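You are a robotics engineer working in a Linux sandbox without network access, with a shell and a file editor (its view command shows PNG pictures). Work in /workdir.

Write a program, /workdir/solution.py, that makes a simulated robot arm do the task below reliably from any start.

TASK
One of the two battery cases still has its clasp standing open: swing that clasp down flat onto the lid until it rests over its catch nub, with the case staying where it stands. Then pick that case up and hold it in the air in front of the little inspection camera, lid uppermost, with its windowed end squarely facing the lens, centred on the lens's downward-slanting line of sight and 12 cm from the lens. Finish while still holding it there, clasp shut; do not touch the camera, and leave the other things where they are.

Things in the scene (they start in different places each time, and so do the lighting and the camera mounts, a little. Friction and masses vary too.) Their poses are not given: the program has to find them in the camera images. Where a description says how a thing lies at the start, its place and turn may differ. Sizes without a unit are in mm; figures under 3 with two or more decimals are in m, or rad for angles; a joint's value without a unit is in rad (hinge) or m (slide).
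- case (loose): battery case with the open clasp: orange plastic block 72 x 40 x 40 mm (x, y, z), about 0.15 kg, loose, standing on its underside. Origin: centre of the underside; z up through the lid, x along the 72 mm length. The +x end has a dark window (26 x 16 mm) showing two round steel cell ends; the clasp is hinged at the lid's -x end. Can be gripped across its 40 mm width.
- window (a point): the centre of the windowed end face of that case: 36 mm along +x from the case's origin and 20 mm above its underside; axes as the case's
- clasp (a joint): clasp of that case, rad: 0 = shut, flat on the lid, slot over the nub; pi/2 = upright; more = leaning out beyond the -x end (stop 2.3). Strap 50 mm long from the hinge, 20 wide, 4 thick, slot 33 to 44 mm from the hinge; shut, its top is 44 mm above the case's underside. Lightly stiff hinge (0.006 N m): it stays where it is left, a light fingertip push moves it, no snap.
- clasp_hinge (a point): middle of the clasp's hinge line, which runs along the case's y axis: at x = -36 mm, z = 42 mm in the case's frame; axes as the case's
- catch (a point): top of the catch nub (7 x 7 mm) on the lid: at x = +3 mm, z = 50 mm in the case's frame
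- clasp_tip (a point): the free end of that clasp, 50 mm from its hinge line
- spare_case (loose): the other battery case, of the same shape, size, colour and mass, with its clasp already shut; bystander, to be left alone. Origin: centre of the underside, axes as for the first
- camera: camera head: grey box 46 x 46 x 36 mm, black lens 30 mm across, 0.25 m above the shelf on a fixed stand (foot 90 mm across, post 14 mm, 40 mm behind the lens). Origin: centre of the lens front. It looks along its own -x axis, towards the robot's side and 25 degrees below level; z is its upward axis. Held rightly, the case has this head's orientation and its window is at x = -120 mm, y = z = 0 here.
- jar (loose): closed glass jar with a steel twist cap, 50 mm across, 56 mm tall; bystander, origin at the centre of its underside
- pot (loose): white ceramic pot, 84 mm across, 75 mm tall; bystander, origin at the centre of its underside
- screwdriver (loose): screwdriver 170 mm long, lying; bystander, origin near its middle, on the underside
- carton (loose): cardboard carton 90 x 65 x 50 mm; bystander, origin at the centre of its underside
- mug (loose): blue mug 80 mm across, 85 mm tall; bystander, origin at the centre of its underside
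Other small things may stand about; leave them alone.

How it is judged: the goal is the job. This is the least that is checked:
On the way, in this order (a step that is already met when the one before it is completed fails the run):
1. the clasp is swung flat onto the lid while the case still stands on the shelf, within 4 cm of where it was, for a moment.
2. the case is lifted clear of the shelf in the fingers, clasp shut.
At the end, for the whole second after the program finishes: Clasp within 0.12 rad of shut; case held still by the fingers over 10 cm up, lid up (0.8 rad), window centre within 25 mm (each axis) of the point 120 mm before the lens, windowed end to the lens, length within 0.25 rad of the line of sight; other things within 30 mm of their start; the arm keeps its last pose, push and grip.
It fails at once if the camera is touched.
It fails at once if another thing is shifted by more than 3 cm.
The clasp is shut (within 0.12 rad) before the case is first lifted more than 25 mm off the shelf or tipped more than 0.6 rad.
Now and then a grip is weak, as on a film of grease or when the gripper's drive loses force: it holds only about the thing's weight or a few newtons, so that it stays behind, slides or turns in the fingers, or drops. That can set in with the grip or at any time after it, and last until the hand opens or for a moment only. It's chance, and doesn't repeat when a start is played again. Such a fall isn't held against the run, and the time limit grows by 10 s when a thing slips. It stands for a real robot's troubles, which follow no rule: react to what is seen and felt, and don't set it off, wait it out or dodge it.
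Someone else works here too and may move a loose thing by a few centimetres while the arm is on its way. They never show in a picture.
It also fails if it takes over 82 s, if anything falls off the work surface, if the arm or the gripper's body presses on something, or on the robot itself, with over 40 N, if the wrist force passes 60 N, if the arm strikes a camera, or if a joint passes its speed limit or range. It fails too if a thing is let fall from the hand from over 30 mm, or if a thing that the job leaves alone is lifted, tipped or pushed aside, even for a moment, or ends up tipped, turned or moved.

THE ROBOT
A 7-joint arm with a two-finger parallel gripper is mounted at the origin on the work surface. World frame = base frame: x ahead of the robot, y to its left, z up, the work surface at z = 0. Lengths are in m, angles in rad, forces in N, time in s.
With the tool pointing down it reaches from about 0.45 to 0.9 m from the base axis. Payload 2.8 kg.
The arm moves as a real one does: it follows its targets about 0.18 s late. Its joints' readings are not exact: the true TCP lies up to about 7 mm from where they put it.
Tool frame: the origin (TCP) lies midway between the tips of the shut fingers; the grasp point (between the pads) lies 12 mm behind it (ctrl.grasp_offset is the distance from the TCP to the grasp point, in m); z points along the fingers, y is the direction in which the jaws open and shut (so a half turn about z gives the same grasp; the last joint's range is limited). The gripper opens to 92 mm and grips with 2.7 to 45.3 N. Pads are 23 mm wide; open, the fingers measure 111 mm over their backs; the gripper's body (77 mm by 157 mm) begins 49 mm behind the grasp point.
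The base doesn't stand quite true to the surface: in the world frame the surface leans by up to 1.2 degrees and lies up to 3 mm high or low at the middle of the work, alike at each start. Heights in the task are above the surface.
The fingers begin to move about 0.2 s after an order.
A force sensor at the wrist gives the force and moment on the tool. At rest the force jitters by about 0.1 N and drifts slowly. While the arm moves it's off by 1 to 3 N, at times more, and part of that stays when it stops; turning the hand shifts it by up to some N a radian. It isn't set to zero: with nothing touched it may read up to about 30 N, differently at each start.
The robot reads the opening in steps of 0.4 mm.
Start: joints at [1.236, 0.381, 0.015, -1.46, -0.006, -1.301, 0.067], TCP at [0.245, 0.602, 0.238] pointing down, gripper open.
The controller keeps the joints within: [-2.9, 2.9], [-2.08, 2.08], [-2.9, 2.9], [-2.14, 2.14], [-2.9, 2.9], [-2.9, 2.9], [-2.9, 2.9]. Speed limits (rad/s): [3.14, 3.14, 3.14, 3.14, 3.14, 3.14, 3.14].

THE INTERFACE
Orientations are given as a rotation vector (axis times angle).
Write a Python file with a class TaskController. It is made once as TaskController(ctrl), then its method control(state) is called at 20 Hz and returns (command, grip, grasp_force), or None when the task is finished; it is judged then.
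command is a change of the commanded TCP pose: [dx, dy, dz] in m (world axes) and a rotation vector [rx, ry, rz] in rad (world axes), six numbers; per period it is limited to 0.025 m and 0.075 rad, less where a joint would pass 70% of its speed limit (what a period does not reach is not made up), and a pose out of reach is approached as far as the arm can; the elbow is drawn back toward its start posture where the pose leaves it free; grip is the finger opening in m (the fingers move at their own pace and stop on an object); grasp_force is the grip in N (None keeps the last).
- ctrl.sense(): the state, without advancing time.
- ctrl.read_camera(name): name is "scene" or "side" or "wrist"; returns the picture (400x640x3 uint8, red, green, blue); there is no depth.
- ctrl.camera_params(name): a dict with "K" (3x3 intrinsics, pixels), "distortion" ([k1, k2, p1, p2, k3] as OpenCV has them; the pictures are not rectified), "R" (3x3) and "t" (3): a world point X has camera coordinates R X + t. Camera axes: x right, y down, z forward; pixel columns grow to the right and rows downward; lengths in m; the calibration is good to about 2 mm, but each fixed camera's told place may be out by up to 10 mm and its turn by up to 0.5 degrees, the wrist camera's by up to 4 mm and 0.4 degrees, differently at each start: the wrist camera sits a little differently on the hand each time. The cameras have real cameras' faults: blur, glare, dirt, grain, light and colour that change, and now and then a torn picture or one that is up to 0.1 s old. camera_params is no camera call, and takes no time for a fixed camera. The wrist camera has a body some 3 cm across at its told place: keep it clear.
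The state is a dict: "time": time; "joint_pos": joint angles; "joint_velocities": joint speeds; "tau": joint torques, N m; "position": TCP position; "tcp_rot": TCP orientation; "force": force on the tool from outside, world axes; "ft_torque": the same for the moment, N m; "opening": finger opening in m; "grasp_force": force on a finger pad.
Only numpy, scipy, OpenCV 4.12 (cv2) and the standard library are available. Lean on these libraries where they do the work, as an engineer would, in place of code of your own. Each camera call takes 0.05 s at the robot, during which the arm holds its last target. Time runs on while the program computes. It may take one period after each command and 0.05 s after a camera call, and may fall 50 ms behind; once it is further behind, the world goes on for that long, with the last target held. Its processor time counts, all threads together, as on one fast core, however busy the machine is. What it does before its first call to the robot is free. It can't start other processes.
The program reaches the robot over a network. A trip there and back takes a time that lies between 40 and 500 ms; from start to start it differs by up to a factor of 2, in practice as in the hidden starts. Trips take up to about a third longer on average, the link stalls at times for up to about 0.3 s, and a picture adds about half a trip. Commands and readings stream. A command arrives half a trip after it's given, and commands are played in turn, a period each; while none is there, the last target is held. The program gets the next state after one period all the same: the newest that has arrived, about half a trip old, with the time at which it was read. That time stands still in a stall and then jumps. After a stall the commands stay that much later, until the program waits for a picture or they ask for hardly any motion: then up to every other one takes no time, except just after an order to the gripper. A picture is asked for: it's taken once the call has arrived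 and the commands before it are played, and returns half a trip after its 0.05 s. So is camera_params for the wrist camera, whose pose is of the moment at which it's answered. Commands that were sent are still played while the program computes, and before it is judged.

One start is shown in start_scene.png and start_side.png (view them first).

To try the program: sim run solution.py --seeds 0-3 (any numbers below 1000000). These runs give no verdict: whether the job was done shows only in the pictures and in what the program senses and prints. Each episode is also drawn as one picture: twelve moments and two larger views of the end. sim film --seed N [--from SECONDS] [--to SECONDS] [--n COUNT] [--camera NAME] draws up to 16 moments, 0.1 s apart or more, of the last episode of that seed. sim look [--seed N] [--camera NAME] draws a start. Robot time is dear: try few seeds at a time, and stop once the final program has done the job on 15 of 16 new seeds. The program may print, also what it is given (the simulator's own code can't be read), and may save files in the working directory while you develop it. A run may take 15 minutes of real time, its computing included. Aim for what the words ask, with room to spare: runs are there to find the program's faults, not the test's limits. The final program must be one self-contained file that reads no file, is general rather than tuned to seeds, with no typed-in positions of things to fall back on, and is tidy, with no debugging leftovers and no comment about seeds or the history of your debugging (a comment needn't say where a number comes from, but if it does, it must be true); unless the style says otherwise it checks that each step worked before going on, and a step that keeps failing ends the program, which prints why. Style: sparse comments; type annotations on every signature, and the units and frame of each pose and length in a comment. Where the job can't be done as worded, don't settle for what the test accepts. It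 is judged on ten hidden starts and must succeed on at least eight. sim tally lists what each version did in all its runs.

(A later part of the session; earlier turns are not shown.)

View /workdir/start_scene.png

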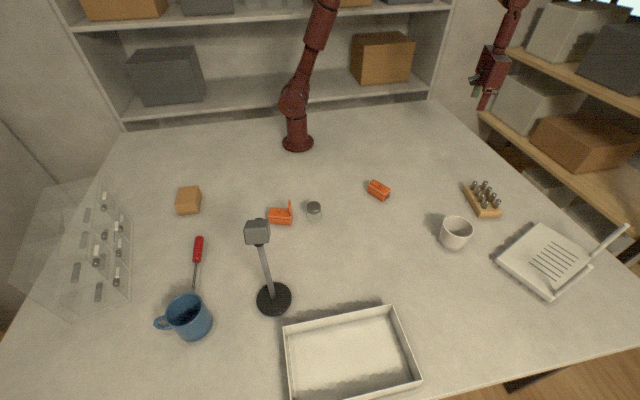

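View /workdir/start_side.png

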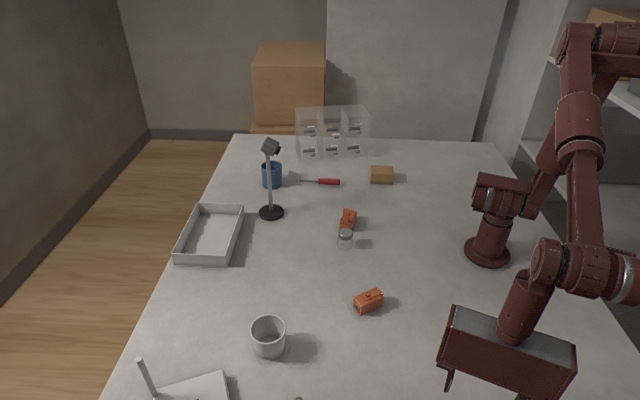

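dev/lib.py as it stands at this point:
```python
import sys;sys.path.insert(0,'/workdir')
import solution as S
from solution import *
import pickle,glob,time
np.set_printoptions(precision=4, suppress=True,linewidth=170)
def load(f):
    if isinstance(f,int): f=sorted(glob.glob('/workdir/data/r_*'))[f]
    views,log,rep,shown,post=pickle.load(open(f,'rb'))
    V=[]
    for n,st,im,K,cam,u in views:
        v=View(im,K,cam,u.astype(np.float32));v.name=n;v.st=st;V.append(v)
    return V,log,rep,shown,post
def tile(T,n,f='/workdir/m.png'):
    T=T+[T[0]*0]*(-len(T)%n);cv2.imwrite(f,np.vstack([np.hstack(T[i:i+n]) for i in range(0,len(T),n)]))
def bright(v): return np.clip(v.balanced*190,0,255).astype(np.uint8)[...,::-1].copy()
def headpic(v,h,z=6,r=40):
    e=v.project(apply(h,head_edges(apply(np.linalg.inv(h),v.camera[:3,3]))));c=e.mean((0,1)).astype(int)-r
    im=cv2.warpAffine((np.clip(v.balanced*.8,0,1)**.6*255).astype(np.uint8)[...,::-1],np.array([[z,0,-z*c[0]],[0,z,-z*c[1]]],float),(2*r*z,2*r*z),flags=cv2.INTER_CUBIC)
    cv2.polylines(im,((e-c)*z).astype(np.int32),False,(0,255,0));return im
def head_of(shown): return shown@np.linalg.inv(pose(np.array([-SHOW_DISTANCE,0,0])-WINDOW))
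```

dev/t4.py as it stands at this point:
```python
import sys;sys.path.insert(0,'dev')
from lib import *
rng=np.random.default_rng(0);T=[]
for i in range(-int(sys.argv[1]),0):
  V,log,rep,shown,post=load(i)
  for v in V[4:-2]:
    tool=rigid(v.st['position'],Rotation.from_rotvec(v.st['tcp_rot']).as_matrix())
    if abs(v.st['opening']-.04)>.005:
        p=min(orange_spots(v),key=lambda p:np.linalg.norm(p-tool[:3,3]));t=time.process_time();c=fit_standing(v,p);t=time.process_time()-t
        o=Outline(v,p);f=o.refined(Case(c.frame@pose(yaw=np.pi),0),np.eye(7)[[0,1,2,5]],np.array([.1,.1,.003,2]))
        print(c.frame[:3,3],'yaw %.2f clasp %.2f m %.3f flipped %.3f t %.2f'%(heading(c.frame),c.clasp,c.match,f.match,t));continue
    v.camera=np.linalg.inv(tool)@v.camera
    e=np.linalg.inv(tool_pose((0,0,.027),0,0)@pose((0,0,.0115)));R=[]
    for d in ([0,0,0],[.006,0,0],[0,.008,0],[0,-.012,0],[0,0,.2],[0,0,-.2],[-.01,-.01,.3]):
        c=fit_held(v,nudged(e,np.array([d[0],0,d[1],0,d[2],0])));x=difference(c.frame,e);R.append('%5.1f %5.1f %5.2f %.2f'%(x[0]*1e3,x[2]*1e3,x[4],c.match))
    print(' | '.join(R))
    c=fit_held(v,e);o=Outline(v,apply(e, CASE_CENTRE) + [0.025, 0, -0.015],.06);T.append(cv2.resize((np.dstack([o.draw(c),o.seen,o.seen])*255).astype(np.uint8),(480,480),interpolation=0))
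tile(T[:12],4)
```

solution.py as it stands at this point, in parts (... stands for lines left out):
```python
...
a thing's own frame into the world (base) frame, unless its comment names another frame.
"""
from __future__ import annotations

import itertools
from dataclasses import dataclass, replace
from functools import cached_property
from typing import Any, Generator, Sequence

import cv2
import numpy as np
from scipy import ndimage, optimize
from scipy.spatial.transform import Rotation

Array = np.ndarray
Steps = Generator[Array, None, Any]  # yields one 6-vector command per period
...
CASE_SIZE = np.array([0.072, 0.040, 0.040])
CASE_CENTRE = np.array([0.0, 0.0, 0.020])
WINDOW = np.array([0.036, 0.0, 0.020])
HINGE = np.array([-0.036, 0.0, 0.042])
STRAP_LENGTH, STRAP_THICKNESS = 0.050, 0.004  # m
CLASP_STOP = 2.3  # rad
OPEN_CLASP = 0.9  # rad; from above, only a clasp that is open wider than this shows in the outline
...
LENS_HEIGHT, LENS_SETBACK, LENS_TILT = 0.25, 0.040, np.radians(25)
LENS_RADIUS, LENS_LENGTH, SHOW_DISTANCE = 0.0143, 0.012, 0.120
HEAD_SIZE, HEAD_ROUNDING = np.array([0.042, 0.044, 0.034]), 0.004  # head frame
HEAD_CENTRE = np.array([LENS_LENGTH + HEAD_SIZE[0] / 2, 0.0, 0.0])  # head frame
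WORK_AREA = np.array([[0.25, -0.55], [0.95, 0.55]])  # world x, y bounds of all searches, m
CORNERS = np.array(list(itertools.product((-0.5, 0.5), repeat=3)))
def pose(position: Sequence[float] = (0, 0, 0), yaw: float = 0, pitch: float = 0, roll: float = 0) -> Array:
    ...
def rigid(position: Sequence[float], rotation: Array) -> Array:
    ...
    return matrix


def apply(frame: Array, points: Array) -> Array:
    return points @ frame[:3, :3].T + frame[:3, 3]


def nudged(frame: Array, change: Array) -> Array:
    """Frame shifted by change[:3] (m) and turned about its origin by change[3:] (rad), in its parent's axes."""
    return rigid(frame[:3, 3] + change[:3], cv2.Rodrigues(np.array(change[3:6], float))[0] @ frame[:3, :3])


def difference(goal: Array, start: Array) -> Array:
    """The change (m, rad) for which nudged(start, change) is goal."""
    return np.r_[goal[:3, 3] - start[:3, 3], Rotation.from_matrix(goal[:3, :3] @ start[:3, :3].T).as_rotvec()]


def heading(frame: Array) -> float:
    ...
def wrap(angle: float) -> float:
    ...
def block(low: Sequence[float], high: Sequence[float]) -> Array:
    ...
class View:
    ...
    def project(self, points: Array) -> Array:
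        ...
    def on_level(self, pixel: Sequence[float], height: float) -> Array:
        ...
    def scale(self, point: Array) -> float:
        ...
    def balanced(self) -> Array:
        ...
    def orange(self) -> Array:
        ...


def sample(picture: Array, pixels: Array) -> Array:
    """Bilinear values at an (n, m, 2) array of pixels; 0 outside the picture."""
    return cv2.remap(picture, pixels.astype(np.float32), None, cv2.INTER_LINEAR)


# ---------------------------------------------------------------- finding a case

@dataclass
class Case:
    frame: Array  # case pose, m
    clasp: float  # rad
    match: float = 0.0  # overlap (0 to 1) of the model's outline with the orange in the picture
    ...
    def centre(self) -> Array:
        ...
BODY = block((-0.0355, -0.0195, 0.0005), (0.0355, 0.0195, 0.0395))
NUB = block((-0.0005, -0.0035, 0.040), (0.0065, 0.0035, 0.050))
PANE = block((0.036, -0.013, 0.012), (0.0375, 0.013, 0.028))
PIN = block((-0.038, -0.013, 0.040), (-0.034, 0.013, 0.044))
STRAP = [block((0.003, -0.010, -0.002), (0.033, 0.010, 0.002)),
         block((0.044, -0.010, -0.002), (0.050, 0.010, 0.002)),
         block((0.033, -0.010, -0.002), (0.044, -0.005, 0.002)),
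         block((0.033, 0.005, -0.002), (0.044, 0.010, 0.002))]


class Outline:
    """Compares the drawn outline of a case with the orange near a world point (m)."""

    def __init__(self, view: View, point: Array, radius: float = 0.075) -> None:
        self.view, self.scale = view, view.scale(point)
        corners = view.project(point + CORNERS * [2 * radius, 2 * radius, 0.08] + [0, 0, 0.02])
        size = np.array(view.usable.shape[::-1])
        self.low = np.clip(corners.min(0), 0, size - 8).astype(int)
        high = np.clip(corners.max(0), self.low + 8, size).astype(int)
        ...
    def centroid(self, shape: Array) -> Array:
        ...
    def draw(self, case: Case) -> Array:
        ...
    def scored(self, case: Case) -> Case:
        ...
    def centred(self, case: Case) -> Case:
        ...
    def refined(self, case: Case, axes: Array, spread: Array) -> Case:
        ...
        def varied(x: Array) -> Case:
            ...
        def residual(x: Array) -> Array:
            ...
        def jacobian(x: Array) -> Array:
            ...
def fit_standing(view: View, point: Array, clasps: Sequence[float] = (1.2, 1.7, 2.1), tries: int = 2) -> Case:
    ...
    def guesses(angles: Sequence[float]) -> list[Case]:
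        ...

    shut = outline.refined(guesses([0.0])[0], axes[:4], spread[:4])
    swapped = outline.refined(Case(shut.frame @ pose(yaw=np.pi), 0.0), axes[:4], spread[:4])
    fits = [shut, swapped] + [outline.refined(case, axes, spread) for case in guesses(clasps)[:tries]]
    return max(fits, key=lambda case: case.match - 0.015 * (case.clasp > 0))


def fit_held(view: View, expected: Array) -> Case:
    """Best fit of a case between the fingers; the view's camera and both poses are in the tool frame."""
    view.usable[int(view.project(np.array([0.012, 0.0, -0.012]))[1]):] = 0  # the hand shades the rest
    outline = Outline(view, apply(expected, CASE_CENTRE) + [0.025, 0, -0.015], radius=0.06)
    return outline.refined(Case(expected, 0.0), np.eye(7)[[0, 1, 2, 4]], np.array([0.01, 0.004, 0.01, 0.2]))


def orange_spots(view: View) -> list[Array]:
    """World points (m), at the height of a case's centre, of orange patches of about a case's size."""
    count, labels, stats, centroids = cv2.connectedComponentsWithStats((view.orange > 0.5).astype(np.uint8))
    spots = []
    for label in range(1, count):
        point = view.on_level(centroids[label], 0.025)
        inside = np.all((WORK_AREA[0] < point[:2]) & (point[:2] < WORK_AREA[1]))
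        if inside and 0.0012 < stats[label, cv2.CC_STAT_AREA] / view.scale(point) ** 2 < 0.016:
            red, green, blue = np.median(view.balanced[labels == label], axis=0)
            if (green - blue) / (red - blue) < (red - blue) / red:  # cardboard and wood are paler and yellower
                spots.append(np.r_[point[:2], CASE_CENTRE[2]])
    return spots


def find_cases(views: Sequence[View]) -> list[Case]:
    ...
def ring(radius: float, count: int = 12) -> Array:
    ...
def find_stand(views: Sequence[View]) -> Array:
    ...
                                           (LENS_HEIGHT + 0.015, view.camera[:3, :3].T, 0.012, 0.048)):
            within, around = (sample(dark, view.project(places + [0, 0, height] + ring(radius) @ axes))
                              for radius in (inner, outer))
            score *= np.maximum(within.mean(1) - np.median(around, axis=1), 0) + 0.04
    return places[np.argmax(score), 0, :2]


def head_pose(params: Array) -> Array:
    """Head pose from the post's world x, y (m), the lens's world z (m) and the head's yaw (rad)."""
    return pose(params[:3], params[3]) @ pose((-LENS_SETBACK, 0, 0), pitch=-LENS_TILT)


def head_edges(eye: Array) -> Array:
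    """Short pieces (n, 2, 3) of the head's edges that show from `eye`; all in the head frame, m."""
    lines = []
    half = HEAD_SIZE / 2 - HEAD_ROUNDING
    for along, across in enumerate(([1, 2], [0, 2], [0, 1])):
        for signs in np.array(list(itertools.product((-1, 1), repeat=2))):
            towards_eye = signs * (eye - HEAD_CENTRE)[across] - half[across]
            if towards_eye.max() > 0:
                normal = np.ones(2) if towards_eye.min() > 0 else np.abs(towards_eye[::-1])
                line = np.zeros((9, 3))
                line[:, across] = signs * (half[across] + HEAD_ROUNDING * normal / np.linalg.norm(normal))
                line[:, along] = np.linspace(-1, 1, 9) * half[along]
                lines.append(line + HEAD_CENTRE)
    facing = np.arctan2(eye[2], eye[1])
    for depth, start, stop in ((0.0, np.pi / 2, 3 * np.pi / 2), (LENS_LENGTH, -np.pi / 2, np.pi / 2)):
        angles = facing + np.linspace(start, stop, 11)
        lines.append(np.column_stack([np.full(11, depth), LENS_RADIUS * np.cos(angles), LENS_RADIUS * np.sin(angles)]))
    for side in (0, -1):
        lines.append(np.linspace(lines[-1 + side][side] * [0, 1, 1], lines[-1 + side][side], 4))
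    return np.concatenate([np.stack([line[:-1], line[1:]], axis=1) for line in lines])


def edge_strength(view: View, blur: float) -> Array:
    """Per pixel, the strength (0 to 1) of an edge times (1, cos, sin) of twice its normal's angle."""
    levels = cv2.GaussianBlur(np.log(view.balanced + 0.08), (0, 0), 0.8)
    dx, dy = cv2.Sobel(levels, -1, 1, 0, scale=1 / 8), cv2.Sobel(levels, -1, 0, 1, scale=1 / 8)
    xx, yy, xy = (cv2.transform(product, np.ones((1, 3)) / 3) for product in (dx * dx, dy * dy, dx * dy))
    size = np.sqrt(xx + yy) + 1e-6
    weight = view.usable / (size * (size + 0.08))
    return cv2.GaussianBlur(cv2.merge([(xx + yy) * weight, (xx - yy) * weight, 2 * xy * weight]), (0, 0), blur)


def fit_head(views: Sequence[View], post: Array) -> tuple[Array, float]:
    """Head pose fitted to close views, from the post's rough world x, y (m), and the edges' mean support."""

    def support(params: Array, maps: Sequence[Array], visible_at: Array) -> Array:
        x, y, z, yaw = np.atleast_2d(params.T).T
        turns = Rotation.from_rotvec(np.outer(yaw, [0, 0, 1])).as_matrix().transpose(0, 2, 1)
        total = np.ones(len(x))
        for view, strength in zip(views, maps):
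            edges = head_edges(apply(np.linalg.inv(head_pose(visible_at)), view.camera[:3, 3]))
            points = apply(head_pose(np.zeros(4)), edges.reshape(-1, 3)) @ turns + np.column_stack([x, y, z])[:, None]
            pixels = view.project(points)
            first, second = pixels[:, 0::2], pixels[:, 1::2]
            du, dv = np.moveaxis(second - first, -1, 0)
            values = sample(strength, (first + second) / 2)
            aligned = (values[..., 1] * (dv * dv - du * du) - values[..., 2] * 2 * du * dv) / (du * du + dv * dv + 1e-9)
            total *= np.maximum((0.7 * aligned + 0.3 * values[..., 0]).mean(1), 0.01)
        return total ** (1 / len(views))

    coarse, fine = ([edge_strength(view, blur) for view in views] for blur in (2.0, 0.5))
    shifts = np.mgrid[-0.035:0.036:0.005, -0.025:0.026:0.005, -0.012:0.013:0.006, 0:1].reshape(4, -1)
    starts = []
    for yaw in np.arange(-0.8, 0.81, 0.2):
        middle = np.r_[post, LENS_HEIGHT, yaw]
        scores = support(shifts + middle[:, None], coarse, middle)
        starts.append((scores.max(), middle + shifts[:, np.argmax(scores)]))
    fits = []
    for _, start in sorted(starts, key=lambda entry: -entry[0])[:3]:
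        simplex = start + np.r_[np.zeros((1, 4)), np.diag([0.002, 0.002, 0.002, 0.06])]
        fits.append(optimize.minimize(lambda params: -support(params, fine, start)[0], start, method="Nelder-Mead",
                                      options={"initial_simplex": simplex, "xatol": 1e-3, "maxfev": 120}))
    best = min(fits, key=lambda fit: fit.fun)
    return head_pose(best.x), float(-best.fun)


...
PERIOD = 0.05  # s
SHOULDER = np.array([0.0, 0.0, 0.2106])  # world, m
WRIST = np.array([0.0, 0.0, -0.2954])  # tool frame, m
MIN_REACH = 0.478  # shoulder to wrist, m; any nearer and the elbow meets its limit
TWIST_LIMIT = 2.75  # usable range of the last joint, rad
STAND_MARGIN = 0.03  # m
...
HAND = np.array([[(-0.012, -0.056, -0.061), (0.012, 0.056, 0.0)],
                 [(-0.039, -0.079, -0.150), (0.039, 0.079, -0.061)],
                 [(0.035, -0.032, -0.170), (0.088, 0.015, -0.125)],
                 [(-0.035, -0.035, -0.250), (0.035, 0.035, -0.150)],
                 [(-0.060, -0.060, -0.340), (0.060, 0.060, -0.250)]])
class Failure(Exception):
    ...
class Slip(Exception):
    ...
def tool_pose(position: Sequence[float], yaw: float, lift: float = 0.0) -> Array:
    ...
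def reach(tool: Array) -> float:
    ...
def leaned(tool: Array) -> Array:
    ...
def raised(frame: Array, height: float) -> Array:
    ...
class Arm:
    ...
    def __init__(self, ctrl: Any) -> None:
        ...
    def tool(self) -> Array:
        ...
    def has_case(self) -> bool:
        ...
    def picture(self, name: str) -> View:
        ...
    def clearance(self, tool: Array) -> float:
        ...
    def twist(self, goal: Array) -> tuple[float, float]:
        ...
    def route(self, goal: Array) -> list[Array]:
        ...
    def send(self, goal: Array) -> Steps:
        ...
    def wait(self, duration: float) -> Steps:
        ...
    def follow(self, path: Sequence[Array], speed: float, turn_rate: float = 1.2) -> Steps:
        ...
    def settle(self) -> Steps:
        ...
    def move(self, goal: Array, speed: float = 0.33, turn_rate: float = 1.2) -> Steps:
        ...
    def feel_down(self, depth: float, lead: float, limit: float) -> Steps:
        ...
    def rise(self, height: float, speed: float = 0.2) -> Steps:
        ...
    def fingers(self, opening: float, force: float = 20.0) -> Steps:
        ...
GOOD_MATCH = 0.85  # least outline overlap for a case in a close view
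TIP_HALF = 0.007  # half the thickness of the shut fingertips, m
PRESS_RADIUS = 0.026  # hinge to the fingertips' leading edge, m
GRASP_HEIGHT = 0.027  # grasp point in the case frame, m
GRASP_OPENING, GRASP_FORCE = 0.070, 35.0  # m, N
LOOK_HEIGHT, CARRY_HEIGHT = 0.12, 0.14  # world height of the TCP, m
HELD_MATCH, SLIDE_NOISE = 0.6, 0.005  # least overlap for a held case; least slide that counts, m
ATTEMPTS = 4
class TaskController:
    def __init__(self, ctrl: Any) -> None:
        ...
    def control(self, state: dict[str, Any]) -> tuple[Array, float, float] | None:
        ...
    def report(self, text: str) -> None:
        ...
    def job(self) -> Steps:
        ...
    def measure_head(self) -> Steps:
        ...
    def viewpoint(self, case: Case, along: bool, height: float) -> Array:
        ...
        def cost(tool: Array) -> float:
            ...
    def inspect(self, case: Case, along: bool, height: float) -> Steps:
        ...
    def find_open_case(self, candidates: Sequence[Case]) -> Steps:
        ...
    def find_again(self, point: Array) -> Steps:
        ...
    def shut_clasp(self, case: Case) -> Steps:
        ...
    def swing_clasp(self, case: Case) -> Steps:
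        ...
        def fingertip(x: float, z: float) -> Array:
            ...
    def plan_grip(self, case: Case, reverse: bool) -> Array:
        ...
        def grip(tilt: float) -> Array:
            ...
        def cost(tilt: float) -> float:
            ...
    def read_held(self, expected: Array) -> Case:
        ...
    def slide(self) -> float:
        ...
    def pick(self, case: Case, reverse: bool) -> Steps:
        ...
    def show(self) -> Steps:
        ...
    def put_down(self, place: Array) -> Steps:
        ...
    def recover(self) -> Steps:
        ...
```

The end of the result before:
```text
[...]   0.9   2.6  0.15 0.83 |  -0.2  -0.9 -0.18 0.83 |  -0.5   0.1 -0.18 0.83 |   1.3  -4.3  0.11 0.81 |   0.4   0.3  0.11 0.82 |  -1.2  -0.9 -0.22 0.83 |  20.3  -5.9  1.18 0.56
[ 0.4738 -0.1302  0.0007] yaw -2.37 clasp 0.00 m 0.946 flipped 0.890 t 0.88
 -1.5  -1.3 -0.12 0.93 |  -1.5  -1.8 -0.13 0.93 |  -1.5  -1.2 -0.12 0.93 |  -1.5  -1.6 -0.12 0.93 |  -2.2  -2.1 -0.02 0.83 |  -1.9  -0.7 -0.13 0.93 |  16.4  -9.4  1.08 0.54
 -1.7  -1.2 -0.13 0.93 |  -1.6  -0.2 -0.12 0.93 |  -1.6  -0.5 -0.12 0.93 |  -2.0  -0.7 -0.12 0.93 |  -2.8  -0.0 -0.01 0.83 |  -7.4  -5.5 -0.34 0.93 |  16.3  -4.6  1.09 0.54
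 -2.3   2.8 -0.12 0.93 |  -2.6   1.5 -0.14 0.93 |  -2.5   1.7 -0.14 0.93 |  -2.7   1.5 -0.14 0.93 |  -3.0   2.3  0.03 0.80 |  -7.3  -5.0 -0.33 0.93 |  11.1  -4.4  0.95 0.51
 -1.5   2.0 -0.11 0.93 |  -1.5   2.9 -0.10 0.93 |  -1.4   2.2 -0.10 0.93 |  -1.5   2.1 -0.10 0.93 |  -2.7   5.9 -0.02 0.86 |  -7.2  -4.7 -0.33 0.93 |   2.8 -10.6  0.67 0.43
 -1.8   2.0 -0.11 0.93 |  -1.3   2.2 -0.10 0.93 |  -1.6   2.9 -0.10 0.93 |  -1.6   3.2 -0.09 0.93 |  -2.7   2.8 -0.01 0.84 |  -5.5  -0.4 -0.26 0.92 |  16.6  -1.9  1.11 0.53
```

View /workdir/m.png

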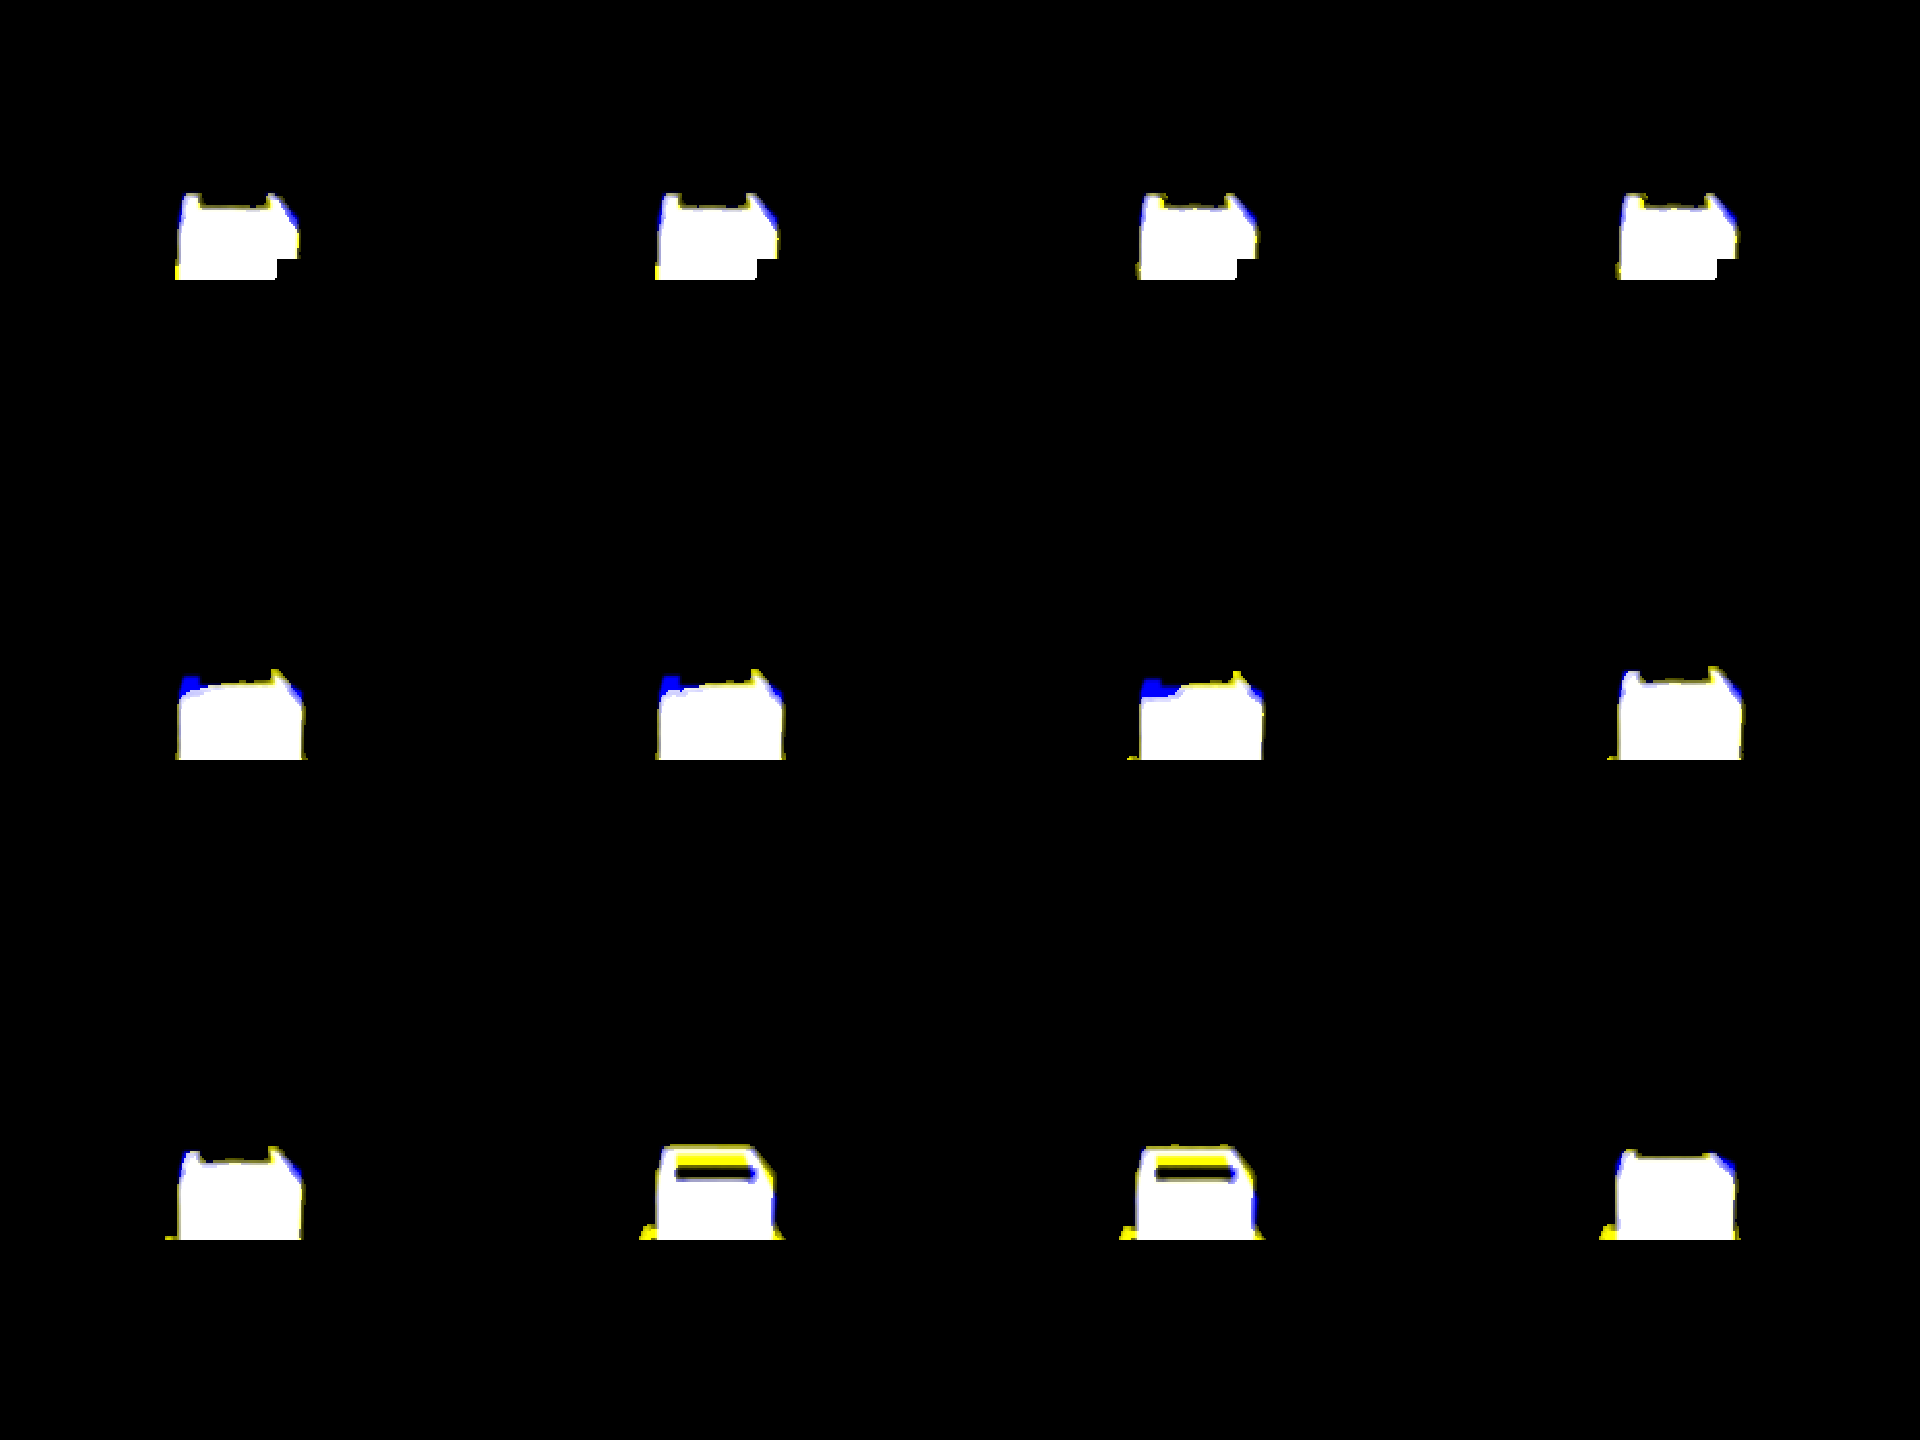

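```bash
cd /workdir; python3 - <<'E'
s=open('dev/p1.py').read()
a=s.index('def edge_strength');b=s.index('def fit_head')
es=s[a:b];s=s[:a]+s[b:]
s=s.replace('''# ---------------------------------------------------------------- finding a case''',es+'''def edge_support(view: View, strength: Array, pieces: Array, frames: Array) -> Array:
    """For each of the poses `frames`, how well the picture shows a thing's edge pieces (n, 2, 3; own frame, m)."""
    pixels = view.project(pieces.reshape(-1, 3) @ frames[:, :3, :3].transpose(0, 2, 1) + frames[:, None, :3, 3])
    first, second = pixels[:, 0::2], pixels[:, 1::2]
    du, dv = np.moveaxis(second - first, -1, 0)
    size, cos, sin = np.moveaxis(sample(strength, (first + second) / 2), -1, 0)
    aligned = (cos * (dv * dv - du * du) - sin * 2 * du * dv) / (du * du + dv * dv + 1e-9)
    return np.maximum((0.7 * aligned + 0.3 * size).mean(1), 0.01)


def in_pieces(lines: Sequence[Array]) -> Array:
    return np.concatenate([np.stack([line[:-1], line[1:]], axis=1) for line in lines])


def climb(score: Callable[[Array], float], start: Array, steps: Sequence[float]) -> tuple[float, Array]:
    """The nearest maximum of a score, and where it lies."""
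    simplex = start + np.r_[np.zeros((1, len(start))), np.diag(steps)]
    fit = optimize.minimize(lambda params: -score(params), start, method="Nelder-Mead",
                            options={"initial_simplex": simplex, "xatol": 1e-3, "maxfev": 120})
    return float(-fit.fun), fit.x


# ---------------------------------------------------------------- finding a case''')
s=s.replace("Any, Generator","Any, Callable, Generator")
s=s.replace("    return np.concatenate([np.stack([line[:-1], line[1:]], axis=1) for line in lines])\n\n\ndef fit_head","    return in_pieces(lines)\n\n\ndef fit_head")
s=s.replace('''def nudged(''','''def nudged_many(frame: Array, changes: Array) -> Array:
    """As `nudged`, for each row of `changes`."""
    frames = np.tile(frame, (len(changes), 1, 1))
    frames[:, :3, :3] = Rotation.from_rotvec(changes[:, 3:]).as_matrix() @ frame[:3, :3]
    frames[:, :3, 3] += changes[:, :3]
    return frames


def nudged(''')
a=s.index('def nudged_many');b=s.index('def nudged(');c=s.index('def difference')
s=s[:a]+s[b:c]+s[a:b]+s[c:]
a=s.index('def head_pose');b=s.index('def head_edges');s=s[:a]+s[b:]
a=s.index('def fit_head')
s=s[:a]+'''def fit_head(views: Sequence[View], post: Array) -> tuple[Array, float]:
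    """Head pose fitted to close views, from the post's rough world x, y (m), and its edges' support (0 to 1)."""
    axes = np.eye(6)[[0, 1, 2, 5]]
    coarse, fine = ([edge_strength(view, blur) for view in views] for blur in (2.0, 0.5))

    def scorer(head: Array, maps: Sequence[Array]) -> Callable[[Array], Array]:
        edges = [head_edges(apply(np.linalg.inv(head), view.camera[:3, 3])) for view in views]
        return lambda changes: np.prod([edge_support(*sight, nudged_many(head, np.atleast_2d(changes) @ axes))
                                        for sight in zip(views, maps, edges)], axis=0) ** (1 / len(views))

    shifts = np.mgrid[-0.035:0.036:0.005, -0.025:0.026:0.005, -0.012:0.013:0.006, 0:1].reshape(4, -1).T
    starts = []
    for yaw in np.arange(-0.8, 0.81, 0.2):
        head = pose(np.r_[post, LENS_HEIGHT], yaw) @ pose((-LENS_SETBACK, 0, 0), pitch=-LENS_TILT)
        scores = scorer(head, coarse)(shifts)
        starts.append((scores.max(), nudged(head, shifts[np.argmax(scores)] @ axes)))
    fits = []
    for _, head in sorted(starts, key=lambda start: -start[0])[:3]:
        score = scorer(head, fine)
        support, change = climb(lambda x: score(x)[0], np.zeros(4), (0.002, 0.002, 0.002, 0.06))
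        fits.append((nudged(head, change @ axes), support))
    return max(fits, key=lambda fit: fit[1])
'''
a=s.index('def fit_held');b=s.index('def orange_spots')
s=s[:a]+'''def held_edges() -> Array:
    """Short pieces (n, 2, 3) of the edges that the wrist camera sees of a held case; case frame, m."""
    lines = [np.linspace((x, -half, z), (x, half, z), count) for x, half, z, count in (
        (35.5, 17, 39.5, 9), (36, 17, 0.5, 7), (36.5, 12, 28, 9), (14, 9, 44, 7), (14, 9, 40, 7),
        (8, 4, 44, 4), (6.5, 3, 50, 4))]
    for side in (-1, 1):
        lines += [np.linspace((x0, side * y, z0), (x1, side * y, z1), count) for x0, z0, x1, z1, y, count in (
            (35.5, 3, 35.5, 37, 19.5, 5), (5, 39, 34, 39, 19.8, 11), (0, 44, 13, 44, 10, 6), (0, 44, 7, 44, 5, 4))]
    return in_pieces(lines) / 1000


def fit_held(view: View, expected: Array) -> Case:
    """Best fit of a case that may have slid or pitched between the pads; all poses in the tool frame."""
    axes = np.eye(6)[[0, 1, 2, 4]]
    pivot, pieces = expected @ pose(WINDOW * [0.5, 0, 1.8]), held_edges() - WINDOW * [0.5, 0, 1.8]
    coarse, fine = edge_strength(view, 1.2), edge_strength(view, 0.5)
    outline = Outline(view, apply(expected, CASE_CENTRE) + [0.02, 0, -0.015], radius=0.06)
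    grid = np.mgrid[-0.014:0.015:0.002, -0.003:0.004:0.003, -0.009:0.025:0.003, -0.6:0.61:0.1].reshape(4, -1).T
    scores = edge_support(view, coarse, pieces, nudged_many(pivot, grid @ axes))

    def placed(change: Array) -> Case:
        return outline.scored(Case(nudged(pivot, change @ axes) @ np.linalg.inv(pivot) @ expected, 0.0))

    best = sorted(np.argsort(-scores)[:40], key=lambda index: -scores[index] * placed(grid[index]).match)
    fits = [climb(lambda x: edge_support(view, fine, pieces, nudged_many(pivot, x[None] @ axes))[0], start,
                  (0.001, 0.001, 0.002, 0.05)) for start in (np.zeros(4), *grid[best[:2]])]
    return placed(max(fits, key=lambda fit: fit[0] * placed(fit[1]).match)[1])


'''+s[b:]
open('dev/p1.py','w').write(s)
E
cat dev/p1.py dev/p2.py > solution.py
python3 - <<'E'
s=open('dev/t4.py').read()
s=s.replace("        p=min(orange","        continue\n        p=min(orange")
s=s.replace("    v.camera=np","    v.usable[200:264]=1;v.camera=np")
a=s.index("    c=fit_held(v,e);o=")
s=s[:a]+'''    t=time.process_time();c=fit_held(v,e);t=time.process_time()-t
    im=cv2.resize((np.clip(v.balanced[180:276,295:391]*.8,0,1)**.7*255).astype(np.uint8)[...,::-1],None,fx=5,fy=5,interpolation=cv2.INTER_CUBIC)
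    cv2.polylines(im,((v.project(apply(c.frame,held_edges()))-[295,180]+.5)*5).astype(np.int32),False,(0,255,0));T.append(im)
print(t);tile(T[::2][:8],4)
v=V[1];tool=rigid(v.st['position'],Rotation.from_rotvec(v.st['tcp_rot']).as_matrix());T=[]
for v in (V[0],V[1],V[-2],V[-1]):
    tool=rigid(v.st['position'],Rotation.from_rotvec(v.st['tcp_rot']).as_matrix())
    c=v.project(apply(tool,np.array([0,0,-.13])));z=1300/v.scale(tool[:3,3]);o=c-240/z
    im=cv2.warpAffine(bright(v),np.array([[z,0,-z*o[0]],[0,z,-z*o[1]]]),(480,480),flags=cv2.INTER_CUBIC)
    for lo,hi in HAND: cv2.polylines(im,[cv2.convexHull(((v.project(apply(tool,block(lo,hi)))-o)*z).astype(np.int32))],True,(0,255,0))
    T.append(im)
tile(T,4,'m2.png')
'''
open('dev/t4.py','w').write(s)
E
OMP_NUM_THREADS=1 python3 dev/t4.py 2
```

View /workdir/m.png

View /workdir/m2.png

```text
  1.3  -3.9  0.01 0.90 |   1.3  -3.9  0.01 0.90 | -10.0  -8.9 -0.25 0.83 |   1.3  -3.9  0.01 0.90 |  -9.8  -9.3 -0.25 0.84 |  -9.6 -10.1 -0.25 0.84 |  -9.6 -10.0 -0.25 0.84
  1.6  -1.6  0.03 0.90 |   1.6  -1.6  0.03 0.90 |   1.6  -1.5  0.03 0.90 |   1.6  -1.6  0.03 0.90 |   1.6  -1.5  0.03 0.90 |   1.5  -1.5  0.03 0.90 | -10.2  -7.0 -0.25 0.84
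  1.9  -3.5  0.02 0.83 |   2.6  -2.3  0.05 0.83 |   2.0  -3.6  0.03 0.83 |   2.6  -2.3  0.05 0.83 |   1.9  -3.5  0.03 0.83 |   1.9  -3.6  0.02 0.83 |  -9.9  -5.1 -0.23 0.80
  0.6  -2.1 -0.00 0.89 |   0.6  -2.1 -0.00 0.89 |   0.9   0.6  0.08 0.85 |   1.4  -3.9  0.04 0.87 |   0.9   0.7  0.09 0.85 |   0.9   0.4  0.08 0.85 | -14.2  -6.1 -0.27 0.74
  0.6  -2.0 -0.00 0.88 |   0.6  -2.0 -0.00 0.88 |   0.9   0.9  0.09 0.84 |   2.1  -2.8  0.07 0.85 |   0.8   1.2  0.09 0.83 |   1.0   0.2  0.08 0.84 | -14.1  -5.9 -0.27 0.73
 -9.5  -3.5 -0.23 0.64 |  -9.5  -3.5 -0.23 0.64 |  -9.1  -4.7 -0.23 0.65 |  -9.5  -3.5 -0.23 0.64 |  -9.1  -4.7 -0.23 0.65 |  -9.4  -3.9 -0.23 0.64 |   2.0   5.8  0.19 0.68
 -9.6  -2.9 -0.23 0.65 |  -9.6  -2.9 -0.23 0.65 |  -9.5  -3.4 -0.23 0.65 |  -9.6  -2.9 -0.23 0.65 |  -9.6  -2.7 -0.23 0.65 |  -9.6  -3.2 -0.23 0.65 |   3.2   4.9  0.26 0.67
 -3.0   1.5 -0.10 0.81 |  -3.0   1.5 -0.10 0.81 |  -2.3   1.7 -0.08 0.81 |  -3.0   1.5 -0.10 0.81 |  -2.8   1.7 -0.09 0.81 |  -2.4   1.8 -0.08 0.81 |  -3.2   2.8 -0.09 0.81
 -2.3   1.7 -0.08 0.72 |  -2.3   2.0 -0.08 0.71 |  -2.3   1.8 -0.08 0.72 |  -2.3   2.0 -0.08 0.71 |  -2.6   1.9 -0.09 0.71 |  -2.3   2.0 -0.08 0.72 |  -8.2  12.9 -0.09 0.63
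 -2.3   1.6 -0.08 0.71 |  -2.3   1.6 -0.08 0.71 |  -2.4   1.9 -0.08 0.71 |  -2.3   1.6 -0.08 0.71 |  -2.3   1.9 -0.08 0.71 |  -2.3   1.8 -0.08 0.71 |  -1.2   2.7 -0.05 0.71
 -0.7   5.9  0.01 0.71 |  -0.5   6.0  0.01 0.71 |  -0.4   5.8  0.01 0.71 |  -0.5   6.0  0.01 0.71 |  -0.4   6.0  0.01 0.71 |  -0.3   5.9  0.01 0.71 |   0.3   8.5  0.16 0.65
 -0.4   6.2  0.02 0.71 |  -0.6   6.2  0.01 0.71 |  -0.4   6.2  0.01 0.71 |  -0.6   6.2  0.01 0.71 |  -0.3   6.1  0.02 0.71 |  -0.6   5.8  0.01 0.71 |   0.3   8.3  0.16 0.65
0.23975097399999967
```

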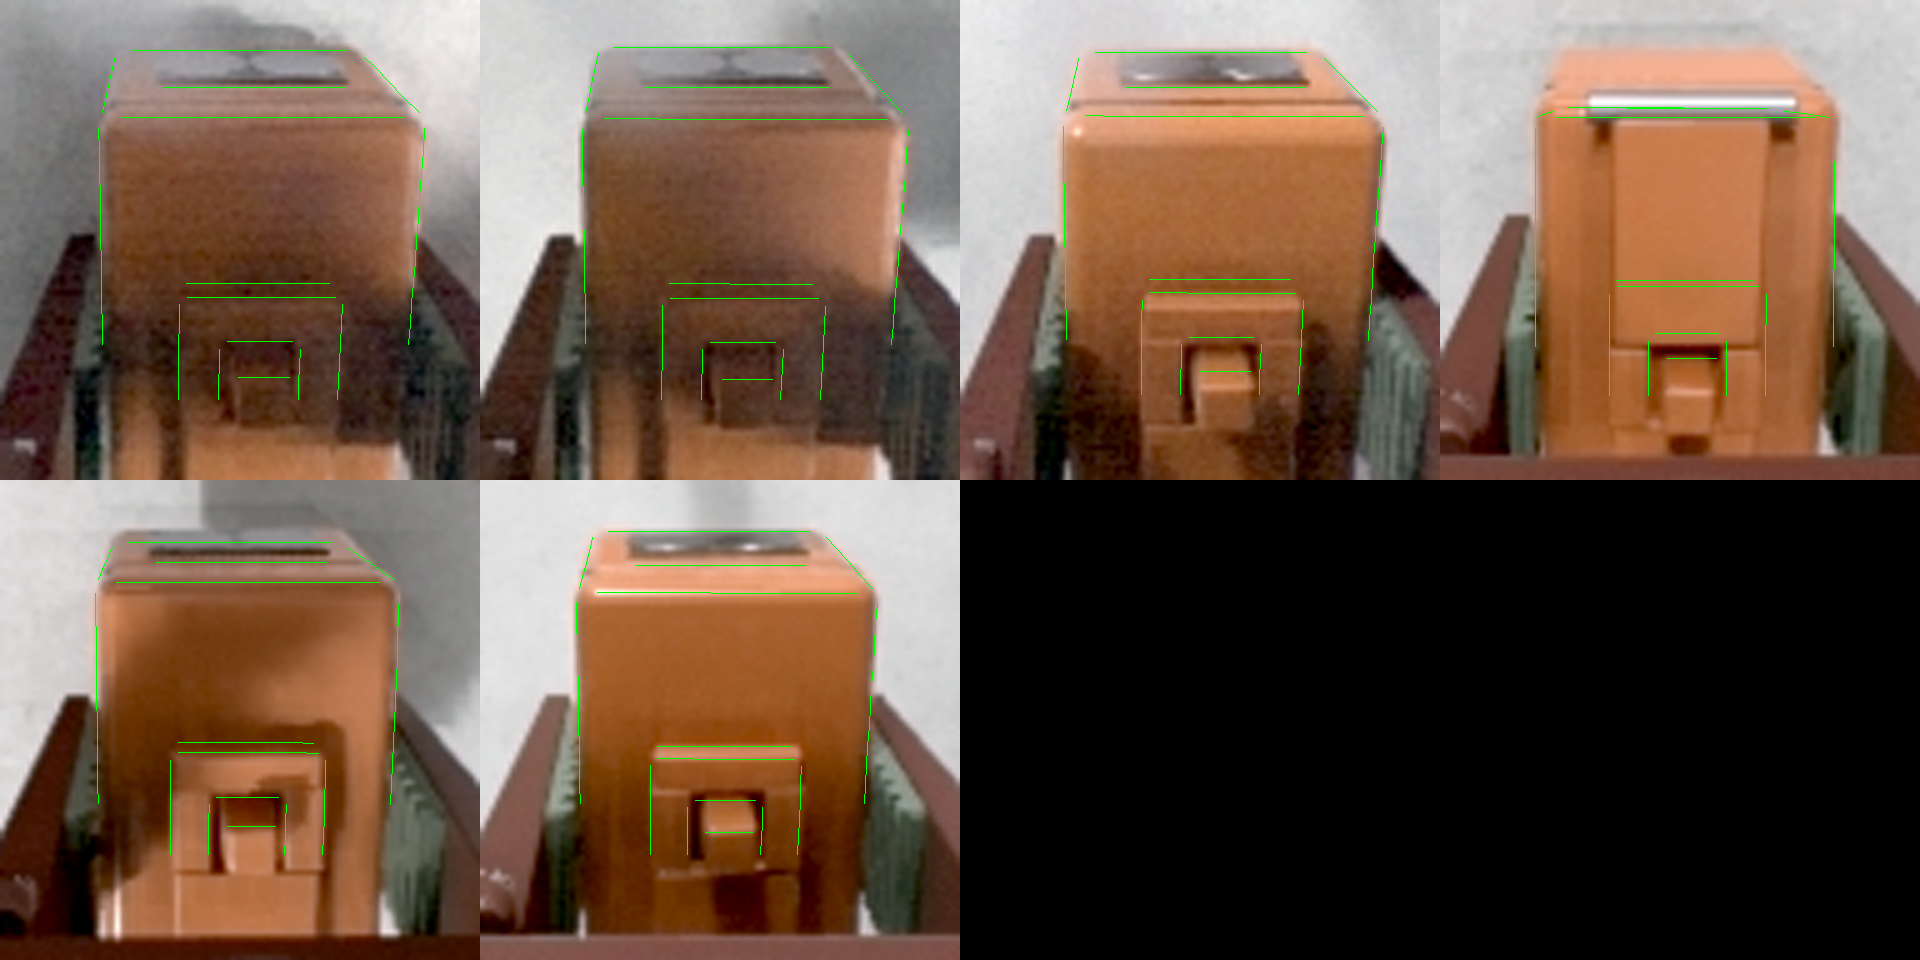

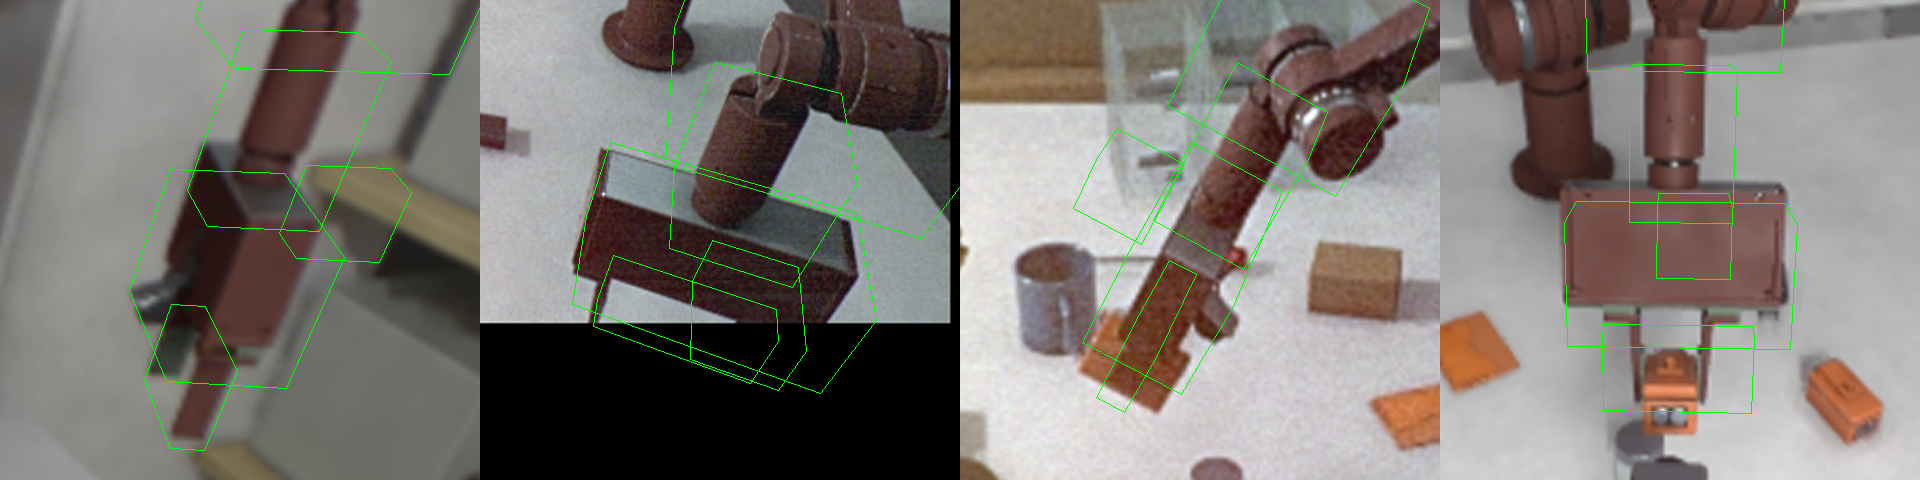

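```bash
cd /workdir; python3 - <<'E'
s=open('dev/p1.py').read()
a=s.index('def held_edges');b=s.index('def orange_spots')
s=s[:a]+'''def slippage(before: View, after: View, case: Array) -> float:
    """Pixels by which a held case, at pose `case` in `before`, has moved between two wrist pictures."""
    was, now = (np.ascontiguousarray(edge_strength(view, 0.8)[..., 1:]) for view in (before, after))
    moved = []
    for patch, least in ((WINDOW_PATCH, 0.45), (CATCH_PATCH, 0.0)):  # the catch may be lost in shade
        corners = before.project(apply(case, patch))
        (left, top), (right, bottom) = corners.min(0).astype(int) - [0, 4], corners.max(0).astype(int)
        scores = cv2.matchTemplate(now[top - 25:bottom + 25, left - 1:right + 1], was[top:bottom, left:right],
                                   cv2.TM_CCORR_NORMED).max(1)
        rows = np.abs(np.arange(len(scores)) - 25)
        best = np.argmax(scores - 0.12 * (rows > 1))
        moved.append(np.inf if scores[best] < least else rows[best] * (scores[best] > 0.4))
        if DEBUG: print('%2d %.2f %.2f'%(np.argmax(scores)-25,scores.max(),scores[25]),end=' | ')
    return float(max(moved))


'''+s[b:]
s=s.replace('''

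class Outline:''','''WINDOW_PATCH = block((0.031, -0.017, 0.0), (0.037, 0.017, 0.040))
CATCH_PATCH = block((0.001, -0.012, 0.044), (0.017, 0.012, 0.046))
DEBUG = 1


class Outline:''')
open('dev/p1.py','w').write(s)
E
cat dev/p1.py dev/p2.py > solution.py
cat > dev/t5.py <<'E'
import sys;sys.path.insert(0,'dev')
from lib import *
for i in range(-int(sys.argv[1]),0):
  V,log,rep,shown,post=load(i);ref=None;print()
  for v in V[4:-2]:
    if abs(v.st['opening']-.04)>.005: ref=None;continue
    tool=rigid(v.st['position'],Rotation.from_rotvec(v.st['tcp_rot']).as_matrix())
    v.usable[200:264]=1
    if ref is None: ref=v;e=tool@np.linalg.inv(tool_pose((0,0,.027),0,0)@pose((0,0,.0115)));continue
    print('%.1f'%v.st['time'],end=' ');print(slippage(ref,v,e),end='   shifted: ')
    im=v.image.copy();im[:264]=np.roll(im,-4,0)[:264]
    print(slippage(ref,View(im,v.intrinsics,v.camera,v.usable),e))
E
python3 dev/t5.py 3
```

```text

27.3  0 0.93 0.93 |  0 0.97 0.97 | 0.0   shifted: -4 0.93 0.67 | -4 0.97 0.60 | 4.0
32.0  1 0.80 0.78 | -25 0.68 0.63 | 1.0   shifted: -3 0.80 0.67 | -4 0.63 0.36 | 4.0
32.9  1 0.79 0.78 | -25 0.67 0.64 | 1.0   shifted: -3 0.79 0.67 | -4 0.64 0.36 | 4.0

30.6  0 0.88 0.88 |  0 0.72 0.72 | 0.0   shifted: -4 0.88 0.62 | -4 0.72 0.34 | 4.0
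32.5  0 0.70 0.70 |  0 0.64 0.64 | 0.0   shifted: -4 0.70 0.57 | -4 0.64 0.36 | 4.0
36.2  4 0.72 0.66 | -1 0.56 0.55 | 1.0   shifted:  0 0.72 0.72 | -5 0.56 0.40 | 1.0
37.0  4 0.73 0.67 |  0 0.58 0.58 | 1.0   shifted:  0 0.73 0.73 | -4 0.58 0.39 | 4.0

31.3  0 0.99 0.99 |  0 0.99 0.99 | 0.0   shifted: -4 0.99 0.58 | -4 0.99 0.53 | 4.0
49.7  0 0.89 0.89 |  0 0.99 0.99 | 0.0   shifted: -4 0.89 0.65 | -4 0.99 0.47 | 4.0
51.5  0 0.87 0.87 |  0 0.98 0.98 | 0.0   shifted: -4 0.87 0.65 | -4 0.98 0.46 | 4.0
55.1  5 0.72 0.67 | -1 0.55 0.52 | 1.0   shifted:  1 0.72 0.71 | -5 0.55 0.33 | 5.0
55.9  5 0.71 0.67 | -1 0.55 0.52 | 1.0   shifted:  1 0.71 0.71 | -5 0.55 0.33 | 5.0
```

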